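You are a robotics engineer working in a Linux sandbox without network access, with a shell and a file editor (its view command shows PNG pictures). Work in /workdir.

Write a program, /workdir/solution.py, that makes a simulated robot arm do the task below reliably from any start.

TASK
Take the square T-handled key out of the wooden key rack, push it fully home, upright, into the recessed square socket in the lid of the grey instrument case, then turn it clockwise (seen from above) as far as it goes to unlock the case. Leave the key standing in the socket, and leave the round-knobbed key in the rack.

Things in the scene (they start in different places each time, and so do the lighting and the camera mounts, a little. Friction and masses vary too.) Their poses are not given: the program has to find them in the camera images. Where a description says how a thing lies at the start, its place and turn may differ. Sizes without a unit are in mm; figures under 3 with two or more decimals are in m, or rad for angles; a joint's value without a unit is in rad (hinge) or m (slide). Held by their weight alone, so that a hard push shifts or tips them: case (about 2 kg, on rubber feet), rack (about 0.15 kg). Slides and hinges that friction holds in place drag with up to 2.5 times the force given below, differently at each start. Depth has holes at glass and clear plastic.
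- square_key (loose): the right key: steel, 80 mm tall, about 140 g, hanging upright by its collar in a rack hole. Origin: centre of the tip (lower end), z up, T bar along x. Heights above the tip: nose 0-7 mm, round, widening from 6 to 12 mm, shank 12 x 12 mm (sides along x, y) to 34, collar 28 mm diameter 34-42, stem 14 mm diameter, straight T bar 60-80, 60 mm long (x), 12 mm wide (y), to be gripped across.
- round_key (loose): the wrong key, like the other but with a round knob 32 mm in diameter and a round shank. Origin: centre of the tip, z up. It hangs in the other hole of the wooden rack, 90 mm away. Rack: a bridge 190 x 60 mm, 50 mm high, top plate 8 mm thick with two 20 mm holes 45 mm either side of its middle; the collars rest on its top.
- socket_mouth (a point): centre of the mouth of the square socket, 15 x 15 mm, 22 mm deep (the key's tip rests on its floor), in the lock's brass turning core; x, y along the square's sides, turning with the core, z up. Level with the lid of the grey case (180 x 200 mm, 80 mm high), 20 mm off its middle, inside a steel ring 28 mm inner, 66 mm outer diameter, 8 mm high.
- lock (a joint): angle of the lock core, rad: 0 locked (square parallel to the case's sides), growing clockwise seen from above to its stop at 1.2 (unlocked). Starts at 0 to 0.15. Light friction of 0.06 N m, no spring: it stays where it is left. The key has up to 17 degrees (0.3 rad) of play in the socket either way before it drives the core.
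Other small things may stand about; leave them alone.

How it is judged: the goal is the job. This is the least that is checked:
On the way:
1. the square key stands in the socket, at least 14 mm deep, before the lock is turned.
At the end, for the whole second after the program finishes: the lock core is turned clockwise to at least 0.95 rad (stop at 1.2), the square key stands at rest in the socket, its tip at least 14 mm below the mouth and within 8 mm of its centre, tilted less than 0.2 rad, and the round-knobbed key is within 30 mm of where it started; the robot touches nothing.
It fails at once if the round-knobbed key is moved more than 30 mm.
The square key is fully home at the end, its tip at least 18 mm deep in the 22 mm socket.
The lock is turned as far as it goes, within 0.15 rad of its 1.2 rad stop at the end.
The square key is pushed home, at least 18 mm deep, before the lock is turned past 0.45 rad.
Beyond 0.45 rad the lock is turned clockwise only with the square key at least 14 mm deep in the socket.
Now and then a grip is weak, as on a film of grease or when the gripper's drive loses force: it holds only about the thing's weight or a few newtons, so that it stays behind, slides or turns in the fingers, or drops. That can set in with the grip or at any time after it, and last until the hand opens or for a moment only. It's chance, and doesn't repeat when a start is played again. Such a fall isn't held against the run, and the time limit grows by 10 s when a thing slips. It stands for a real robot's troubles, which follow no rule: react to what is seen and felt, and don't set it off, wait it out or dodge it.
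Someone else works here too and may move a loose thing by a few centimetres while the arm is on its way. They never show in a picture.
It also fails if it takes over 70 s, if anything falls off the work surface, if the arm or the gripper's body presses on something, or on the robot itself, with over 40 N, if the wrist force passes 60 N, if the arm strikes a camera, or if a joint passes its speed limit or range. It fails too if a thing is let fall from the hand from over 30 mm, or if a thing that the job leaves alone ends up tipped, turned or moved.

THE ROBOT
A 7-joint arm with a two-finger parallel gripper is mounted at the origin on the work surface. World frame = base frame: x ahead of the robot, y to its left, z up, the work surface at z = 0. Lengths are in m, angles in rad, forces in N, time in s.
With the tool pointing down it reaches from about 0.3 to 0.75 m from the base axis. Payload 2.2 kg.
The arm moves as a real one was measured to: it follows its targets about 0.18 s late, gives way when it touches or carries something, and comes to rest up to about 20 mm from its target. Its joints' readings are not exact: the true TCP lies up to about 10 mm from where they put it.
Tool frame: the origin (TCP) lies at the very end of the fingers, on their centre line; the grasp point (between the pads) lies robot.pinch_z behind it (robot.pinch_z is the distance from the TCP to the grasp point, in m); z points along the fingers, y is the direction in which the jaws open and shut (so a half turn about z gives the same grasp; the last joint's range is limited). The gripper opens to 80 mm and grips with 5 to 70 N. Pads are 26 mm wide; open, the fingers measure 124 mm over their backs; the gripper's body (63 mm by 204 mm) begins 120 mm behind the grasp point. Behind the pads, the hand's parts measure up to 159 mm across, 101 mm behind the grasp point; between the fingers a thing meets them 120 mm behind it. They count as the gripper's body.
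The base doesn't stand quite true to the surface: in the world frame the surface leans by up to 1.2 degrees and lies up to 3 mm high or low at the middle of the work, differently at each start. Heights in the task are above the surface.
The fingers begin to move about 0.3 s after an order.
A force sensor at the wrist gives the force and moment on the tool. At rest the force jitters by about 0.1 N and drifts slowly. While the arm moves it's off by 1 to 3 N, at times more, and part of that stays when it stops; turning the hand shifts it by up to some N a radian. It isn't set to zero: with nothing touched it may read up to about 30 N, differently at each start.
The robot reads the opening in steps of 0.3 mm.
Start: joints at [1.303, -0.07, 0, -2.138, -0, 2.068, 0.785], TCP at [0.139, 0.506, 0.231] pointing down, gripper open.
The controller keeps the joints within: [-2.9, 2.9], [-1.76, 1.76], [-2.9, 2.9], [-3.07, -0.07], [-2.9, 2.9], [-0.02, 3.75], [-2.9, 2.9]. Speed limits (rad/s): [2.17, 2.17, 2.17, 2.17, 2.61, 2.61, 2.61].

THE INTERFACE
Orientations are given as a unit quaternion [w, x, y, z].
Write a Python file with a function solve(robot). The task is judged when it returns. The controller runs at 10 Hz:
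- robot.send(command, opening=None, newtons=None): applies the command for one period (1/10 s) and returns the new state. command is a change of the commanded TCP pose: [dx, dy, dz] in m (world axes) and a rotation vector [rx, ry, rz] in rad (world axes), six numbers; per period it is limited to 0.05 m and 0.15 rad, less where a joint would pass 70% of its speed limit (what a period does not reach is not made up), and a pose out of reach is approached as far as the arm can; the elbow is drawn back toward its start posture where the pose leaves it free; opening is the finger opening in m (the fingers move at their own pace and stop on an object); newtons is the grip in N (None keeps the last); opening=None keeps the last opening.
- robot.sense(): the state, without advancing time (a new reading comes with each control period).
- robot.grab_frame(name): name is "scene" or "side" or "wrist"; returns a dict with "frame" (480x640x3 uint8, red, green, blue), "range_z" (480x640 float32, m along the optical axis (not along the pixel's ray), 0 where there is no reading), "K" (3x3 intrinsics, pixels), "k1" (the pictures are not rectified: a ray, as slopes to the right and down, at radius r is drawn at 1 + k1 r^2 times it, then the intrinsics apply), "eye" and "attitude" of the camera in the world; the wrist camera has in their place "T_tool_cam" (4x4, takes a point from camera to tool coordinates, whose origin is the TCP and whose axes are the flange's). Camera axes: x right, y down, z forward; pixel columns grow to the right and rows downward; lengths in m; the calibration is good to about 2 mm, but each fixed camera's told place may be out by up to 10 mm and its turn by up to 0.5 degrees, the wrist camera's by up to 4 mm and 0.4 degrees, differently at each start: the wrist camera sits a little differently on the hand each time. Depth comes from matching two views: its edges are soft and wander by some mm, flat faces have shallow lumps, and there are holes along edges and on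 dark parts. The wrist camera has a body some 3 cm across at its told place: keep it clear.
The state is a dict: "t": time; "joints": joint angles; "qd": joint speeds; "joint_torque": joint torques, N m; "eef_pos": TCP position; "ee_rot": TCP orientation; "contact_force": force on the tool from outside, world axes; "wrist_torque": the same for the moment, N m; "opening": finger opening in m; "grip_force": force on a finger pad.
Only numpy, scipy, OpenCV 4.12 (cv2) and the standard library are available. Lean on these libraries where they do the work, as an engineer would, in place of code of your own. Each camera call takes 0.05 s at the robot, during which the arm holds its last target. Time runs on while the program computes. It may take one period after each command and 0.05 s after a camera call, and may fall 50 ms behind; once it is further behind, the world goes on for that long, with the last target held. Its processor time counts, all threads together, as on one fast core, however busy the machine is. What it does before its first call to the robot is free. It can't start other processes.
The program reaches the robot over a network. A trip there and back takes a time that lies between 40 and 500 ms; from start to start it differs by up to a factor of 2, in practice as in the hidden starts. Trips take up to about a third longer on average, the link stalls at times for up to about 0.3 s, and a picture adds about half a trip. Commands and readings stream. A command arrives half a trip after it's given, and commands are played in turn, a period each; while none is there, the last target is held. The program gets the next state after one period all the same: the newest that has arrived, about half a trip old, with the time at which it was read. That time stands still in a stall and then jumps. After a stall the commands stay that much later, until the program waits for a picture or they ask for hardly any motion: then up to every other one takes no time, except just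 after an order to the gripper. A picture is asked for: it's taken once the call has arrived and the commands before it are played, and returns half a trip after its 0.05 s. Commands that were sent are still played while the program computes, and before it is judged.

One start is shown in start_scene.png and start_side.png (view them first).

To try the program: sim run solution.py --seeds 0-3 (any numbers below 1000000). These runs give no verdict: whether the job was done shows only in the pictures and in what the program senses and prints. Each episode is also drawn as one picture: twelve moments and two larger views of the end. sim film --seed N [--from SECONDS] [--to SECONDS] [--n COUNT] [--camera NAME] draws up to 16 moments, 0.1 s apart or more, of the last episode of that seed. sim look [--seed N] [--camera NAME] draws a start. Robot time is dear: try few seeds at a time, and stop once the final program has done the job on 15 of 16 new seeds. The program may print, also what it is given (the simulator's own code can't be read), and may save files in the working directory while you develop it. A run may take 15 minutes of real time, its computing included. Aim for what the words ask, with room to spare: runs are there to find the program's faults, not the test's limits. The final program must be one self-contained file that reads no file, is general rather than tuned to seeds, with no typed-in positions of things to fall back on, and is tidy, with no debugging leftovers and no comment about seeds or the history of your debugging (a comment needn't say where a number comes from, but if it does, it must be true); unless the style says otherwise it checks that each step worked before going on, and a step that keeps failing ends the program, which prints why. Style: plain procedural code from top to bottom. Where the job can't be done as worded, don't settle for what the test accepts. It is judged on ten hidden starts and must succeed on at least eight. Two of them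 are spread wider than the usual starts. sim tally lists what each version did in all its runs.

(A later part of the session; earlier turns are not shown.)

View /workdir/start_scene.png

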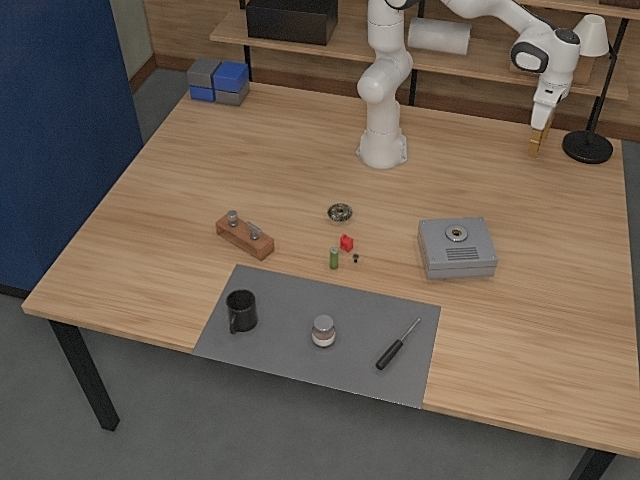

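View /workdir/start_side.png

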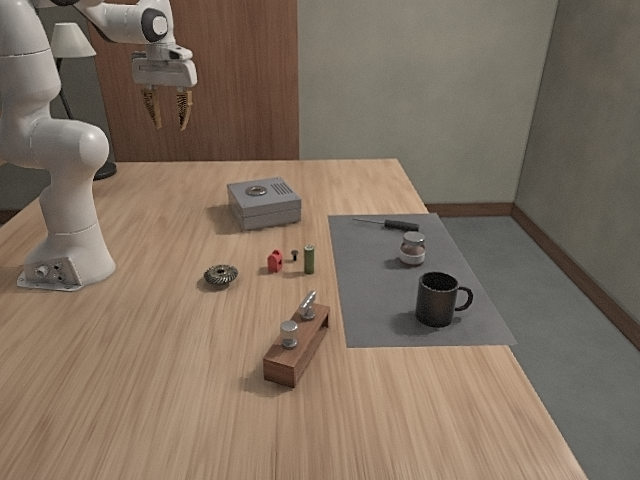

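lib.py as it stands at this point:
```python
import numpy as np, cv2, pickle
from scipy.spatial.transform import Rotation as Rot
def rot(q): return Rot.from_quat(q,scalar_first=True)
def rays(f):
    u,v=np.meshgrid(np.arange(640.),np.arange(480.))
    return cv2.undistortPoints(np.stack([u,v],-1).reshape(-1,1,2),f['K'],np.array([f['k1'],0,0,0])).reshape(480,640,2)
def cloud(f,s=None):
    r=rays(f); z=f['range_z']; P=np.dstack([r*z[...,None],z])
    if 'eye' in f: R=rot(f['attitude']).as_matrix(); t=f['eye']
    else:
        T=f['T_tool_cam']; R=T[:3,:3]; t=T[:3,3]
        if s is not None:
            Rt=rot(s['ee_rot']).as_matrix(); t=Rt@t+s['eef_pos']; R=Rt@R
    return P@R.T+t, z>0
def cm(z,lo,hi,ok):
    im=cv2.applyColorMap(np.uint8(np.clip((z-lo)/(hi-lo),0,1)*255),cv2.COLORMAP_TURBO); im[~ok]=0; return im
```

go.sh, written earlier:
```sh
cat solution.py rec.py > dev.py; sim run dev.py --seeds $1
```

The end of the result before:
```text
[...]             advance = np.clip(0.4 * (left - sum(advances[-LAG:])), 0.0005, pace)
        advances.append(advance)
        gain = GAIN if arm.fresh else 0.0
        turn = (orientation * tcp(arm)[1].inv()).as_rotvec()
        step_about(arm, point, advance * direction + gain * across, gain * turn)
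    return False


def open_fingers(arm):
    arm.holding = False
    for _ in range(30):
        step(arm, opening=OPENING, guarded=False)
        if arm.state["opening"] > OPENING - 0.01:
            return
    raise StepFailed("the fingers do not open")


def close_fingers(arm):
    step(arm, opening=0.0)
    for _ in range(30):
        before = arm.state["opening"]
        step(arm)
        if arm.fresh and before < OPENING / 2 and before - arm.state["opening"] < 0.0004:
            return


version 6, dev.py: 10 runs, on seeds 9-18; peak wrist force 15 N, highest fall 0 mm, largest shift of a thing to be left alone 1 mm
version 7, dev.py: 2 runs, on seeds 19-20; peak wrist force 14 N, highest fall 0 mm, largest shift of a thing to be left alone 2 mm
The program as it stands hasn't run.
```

```bash
cd /workdir; sim run solution.py --seeds 1000-1007 | sed 's/(forces smoothed.*limit)//' | tee f1.txt
```

```text
seed 1000: ran (39.41 s, 2.09 s of it while the program computed)
  peaks : {'wrist_N': 14.89, 'joint_speed': 0.5}; upsets: ['case was moved 30 mm at 24.3 s']
  printed:
    10.4 s: the fingers got no firm hold of the bar
    38.0 s: the key stands 22.7 mm deep, tilted 0.04 rad, turned 1.64 rad
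    Done: the case is unlocked.
seed 1001: ran (30.84 s, 1.18 s of it while the program computed)
  peaks : {'wrist_N': 11.59, 'joint_speed': 0.34}; upsets: ['case was moved 31 mm at 16.6 s']
  printed:
    29.4 s: the key stands 22.4 mm deep, tilted 0.04 rad, turned 1.61 rad
    Done: the case is unlocked.
seed 1002: ran (28.84 s, 1.32 s of it while the program computed)
  peaks : {'wrist_N': 11.05, 'joint_speed': 0.27}
  printed:
    27.4 s: the key stands 22.7 mm deep, tilted 0.02 rad, turned 1.61 rad
    Done: the case is unlocked.
seed 1003: ran (29.43 s, 1.11 s of it while the program computed)
  peaks : {'wrist_N': 11.95, 'joint_speed': 0.36}; upsets: ['case was moved 34 mm at 2.5 s']
  printed:
    28.0 s: the key stands 22.4 mm deep, tilted 0.04 rad, turned 1.61 rad
    Done: the case is unlocked.
seed 1004: ran (30.25 s, 1.12 s of it while the program computed)
  peaks : {'wrist_N': 11.08, 'joint_speed': 0.33}; upsets: ['case was moved 32 mm at 2.8 s']
  printed:
    28.8 s: the key stands 22.3 mm deep, tilted 0.03 rad, turned 1.63 rad
    Done: the case is unlocked.
seed 1005: ran (30.14 s, 1.07 s of it while the program computed)
  peaks : {'wrist_N': 9.88, 'joint_speed': 0.35}
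  printed:
    28.7 s: the key stands 22.4 mm deep, tilted 0.03 rad, turned 1.67 rad
    Done: the case is unlocked.
seed 1006: ran (29.42 s, 1.04 s of it while the program computed)
  peaks : {'wrist_N': 12.4, 'joint_speed': 0.3}; upsets: ['case was moved 27 mm at 14.2 s']
  printed:
    28.0 s: the key stands 22.8 mm deep, tilted 0.03 rad, turned 1.60 rad
    Done: the case is unlocked.
seed 1007: ran (28.98 s, 0.77 s of it while the program computed)
  peaks : {'wrist_N': 8.14, 'joint_speed': 0.38}; upsets: ['case was moved 19 mm at 13.2 s']
  printed:
    27.5 s: the key stands 22.4 mm deep, tilted 0.02 rad, turned 1.67 rad
    Done: the case is unlocked.
seed 1000 drawn, picture: /workdir/pics/film_40_1000.png
seed 1001 drawn, picture: /workdir/pics/film_40_1001.png
seed 1002 drawn, picture: /workdir/pics/film_40_1002.png
seed 1003 drawn, picture: /workdir/pics/film_40_1003.png
seed 1004 drawn, picture: /workdir/pics/film_40_1004.png
seed 1005 drawn, picture: /workdir/pics/film_40_1005.png
seed 1006 drawn, picture: /workdir/pics/film_40_1006.png
seed 1007 drawn, picture: /workdir/pics/film_40_1007.png
8 run
```

```bash
cd /workdir; sim run solution.py --seeds 1008-1015 | sed 's/(forces smoothed.*limit)//' | grep -v drawn | tee f2.txt; sim tally | tail -2; python3 -c "
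import cv2,glob,numpy as np
a=[cv2.resize(cv2.imread(sorted(glob.glob(f'pics/film_*_{s}.png'))[-1])[675:],(660,248)) for s in range(1000,1016)]
a+=[a[0]*0]*2
cv2.imwrite('m.png',np.vstack([np.hstack(a[i:i+3]) for i in range(0,18,3)]))"
```

View /workdir/m.png

```text
seed 1008: ran (28.78 s, 1.09 s of it while the program computed)
  peaks : {'wrist_N': 9.95, 'joint_speed': 0.27}; upsets: ['case was moved 19 mm at 13.9 s']
  printed:
    27.4 s: the key stands 22.6 mm deep, tilted 0.02 rad, turned 1.63 rad
    Done: the case is unlocked.
seed 1009: ran (29.03 s, 1.04 s of it while the program computed)
  peaks : {'wrist_N': 10.36, 'joint_speed': 0.49}; upsets: ['case was moved 32 mm at 2.7 s']
  printed:
    27.6 s: the key stands 22.6 mm deep, tilted 0.02 rad, turned 1.65 rad
    Done: the case is unlocked.
seed 1010: ran (40.73 s, 1.68 s of it while the program computed)
  peaks : {'wrist_N': 10.82, 'joint_speed': 0.28}
  printed:
    10.3 s: the fingers got no firm hold of the bar
    39.3 s: the key stands 22.4 mm deep, tilted 0.03 rad, turned 1.67 rad
    Done: the case is unlocked.
seed 1011: ran (30.92 s, 1.13 s of it while the program computed)
  peaks : {'wrist_N': 13.67, 'joint_speed': 0.53}; upsets: ['case was moved 32 mm at 15.0 s']
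  printed:
    29.5 s: the key stands 22.8 mm deep, tilted 0.00 rad, turned 1.68 rad
    Done: the case is unlocked.
seed 1012: ran (27.98 s, 0.96 s of it while the program computed)
  peaks : {'wrist_N': 13.32, 'joint_speed': 0.29}
  printed:
    26.6 s: the key stands 22.5 mm deep, tilted 0.04 rad, turned 1.60 rad
    Done: the case is unlocked.
seed 1013: ran (30.19 s, 1.02 s of it while the program computed)
  peaks : {'wrist_N': 10.31, 'joint_speed': 0.33}; upsets: ['case was moved 30 mm at 2.8 s']
  printed:
    28.8 s: the key stands 22.6 mm deep, tilted 0.04 rad, turned 1.63 rad
    Done: the case is unlocked.
seed 1014: ran (38.65 s, 1.63 s of it while the program computed)
  peaks : {'wrist_N': 10.03, 'joint_speed': 0.52}
  printed:
    9.3 s: the fingers got no firm hold of the bar
    37.2 s: the key stands 22.6 mm deep, tilted 0.02 rad, turned 1.66 rad
    Done: the case is unlocked.
seed 1015: ran (28.96 s, 1.08 s of it while the program computed)
  peaks : {'wrist_N': 11.62, 'joint_speed': 0.48}; upsets: ['case was moved 29 mm at 14.1 s']
  printed:
    27.5 s: the key stands 22.5 mm deep, tilted 0.02 rad, turned 1.63 rad
    Done: the case is unlocked.
8 run
version 7, dev.py: 2 runs, on seeds 19-20; peak wrist force 14 N, highest fall 0 mm, largest shift of a thing to be left alone 2 mm
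version 8, solution.py as it stands: 16 runs, on seeds 1000-1015; peak wrist force 15 N, highest fall 0 mm, largest shift of a thing to be left alone 3 mm
```

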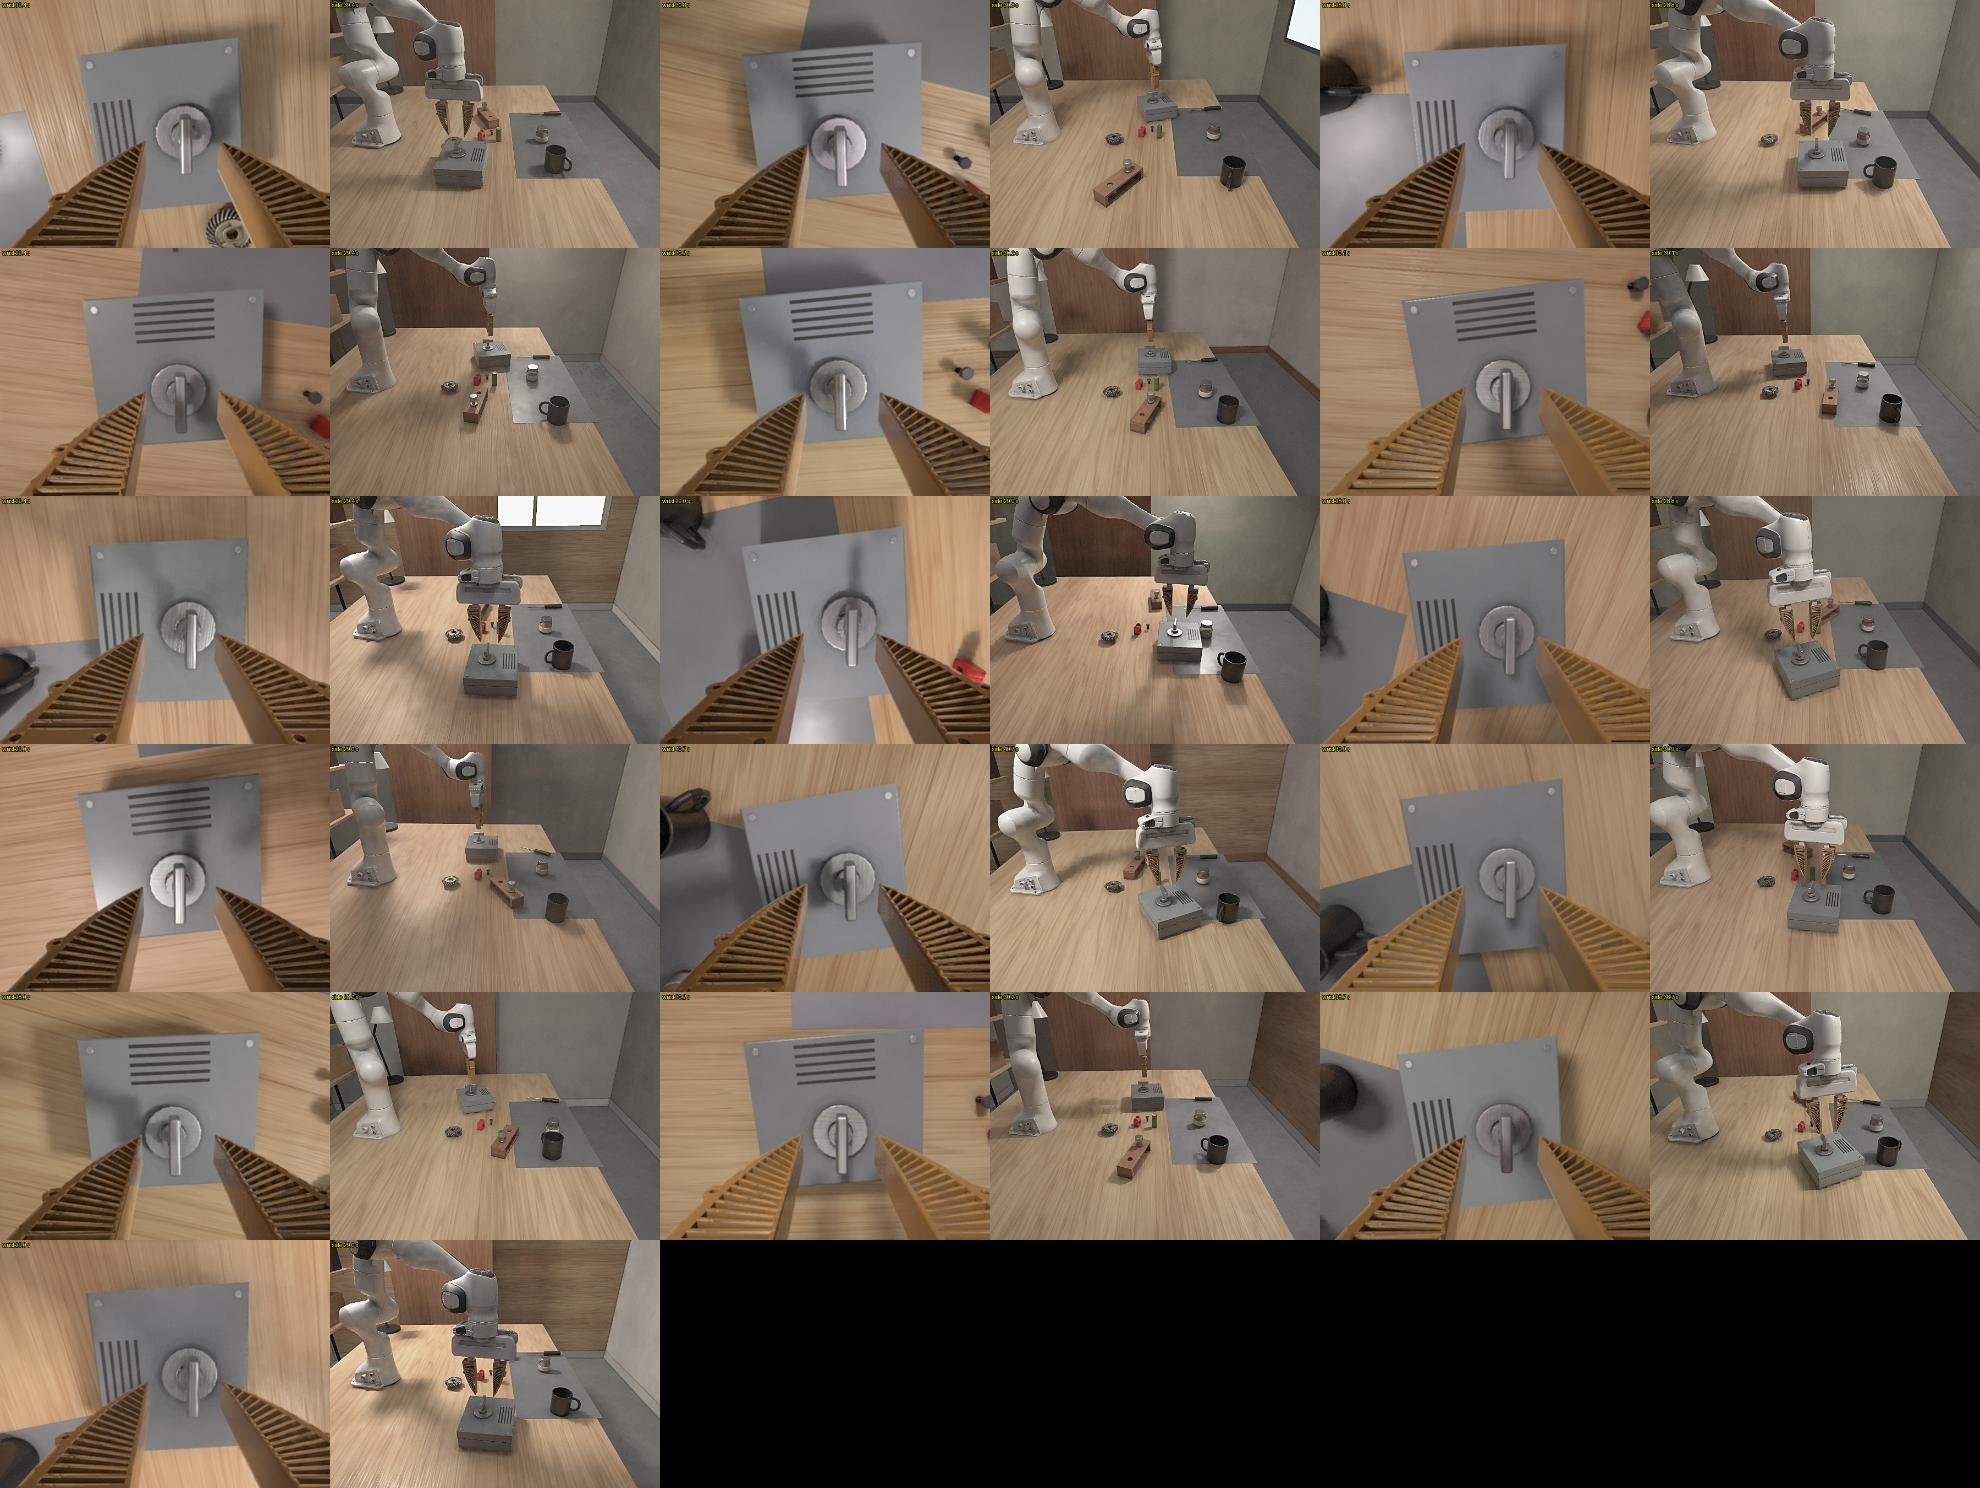

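```bash
cd /workdir; python3 -c "
from lib import *
import glob
for n in sorted(glob.glob('d/run_*')):
    log=pickle.load(open(n,'rb'))['log']
    for k0 in [i for i,l in enumerate(log) if l[1]==0.0]:
        for k in range(k0+1,len(log)):
            a,b=log[k-1][3],log[k][3]
            if b['t']>a['t'] and a['opening']<.03 and a['opening']-b['opening']<.0004: print(round(b['grip_force']),end=' '); break
"; echo; mkdir -p dev; mv a.py ed.py ex*.py fit.py kin.py lib.py rec.py rp.py show.py sm.py inj.py dev.py v1.py v2.py go.sh m*.png o.txt f1.txt f2.txt d dev/; ls; grep -n "print(" solution.py; sim tally | tail -1
```

```text
60 60 60 60 60 60 60 60 60 60 60 60 60 60 60 60 60 60 60 60 60 60 60 60 60 
dev
pics
solution.py
start_scene.png
start_side.png
629:            print(f"{arm.state['t']:.1f} s: {failure}")
643:            print(f"{arm.state['t']:.1f} s: {failure}")
645:        print(f"{arm.state['t']:.1f} s: the key stands {standing.depth * 1000:.1f} mm deep, "
661:        print("Done: the case is unlocked.")
663:        print(f"Stopped: {failure}.")
version 8, solution.py as it stands: 16 runs, on seeds 1000-1015; peak wrist force 15 N, highest fall 0 mm, largest shift of a thing to be left alone 3 mm
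```

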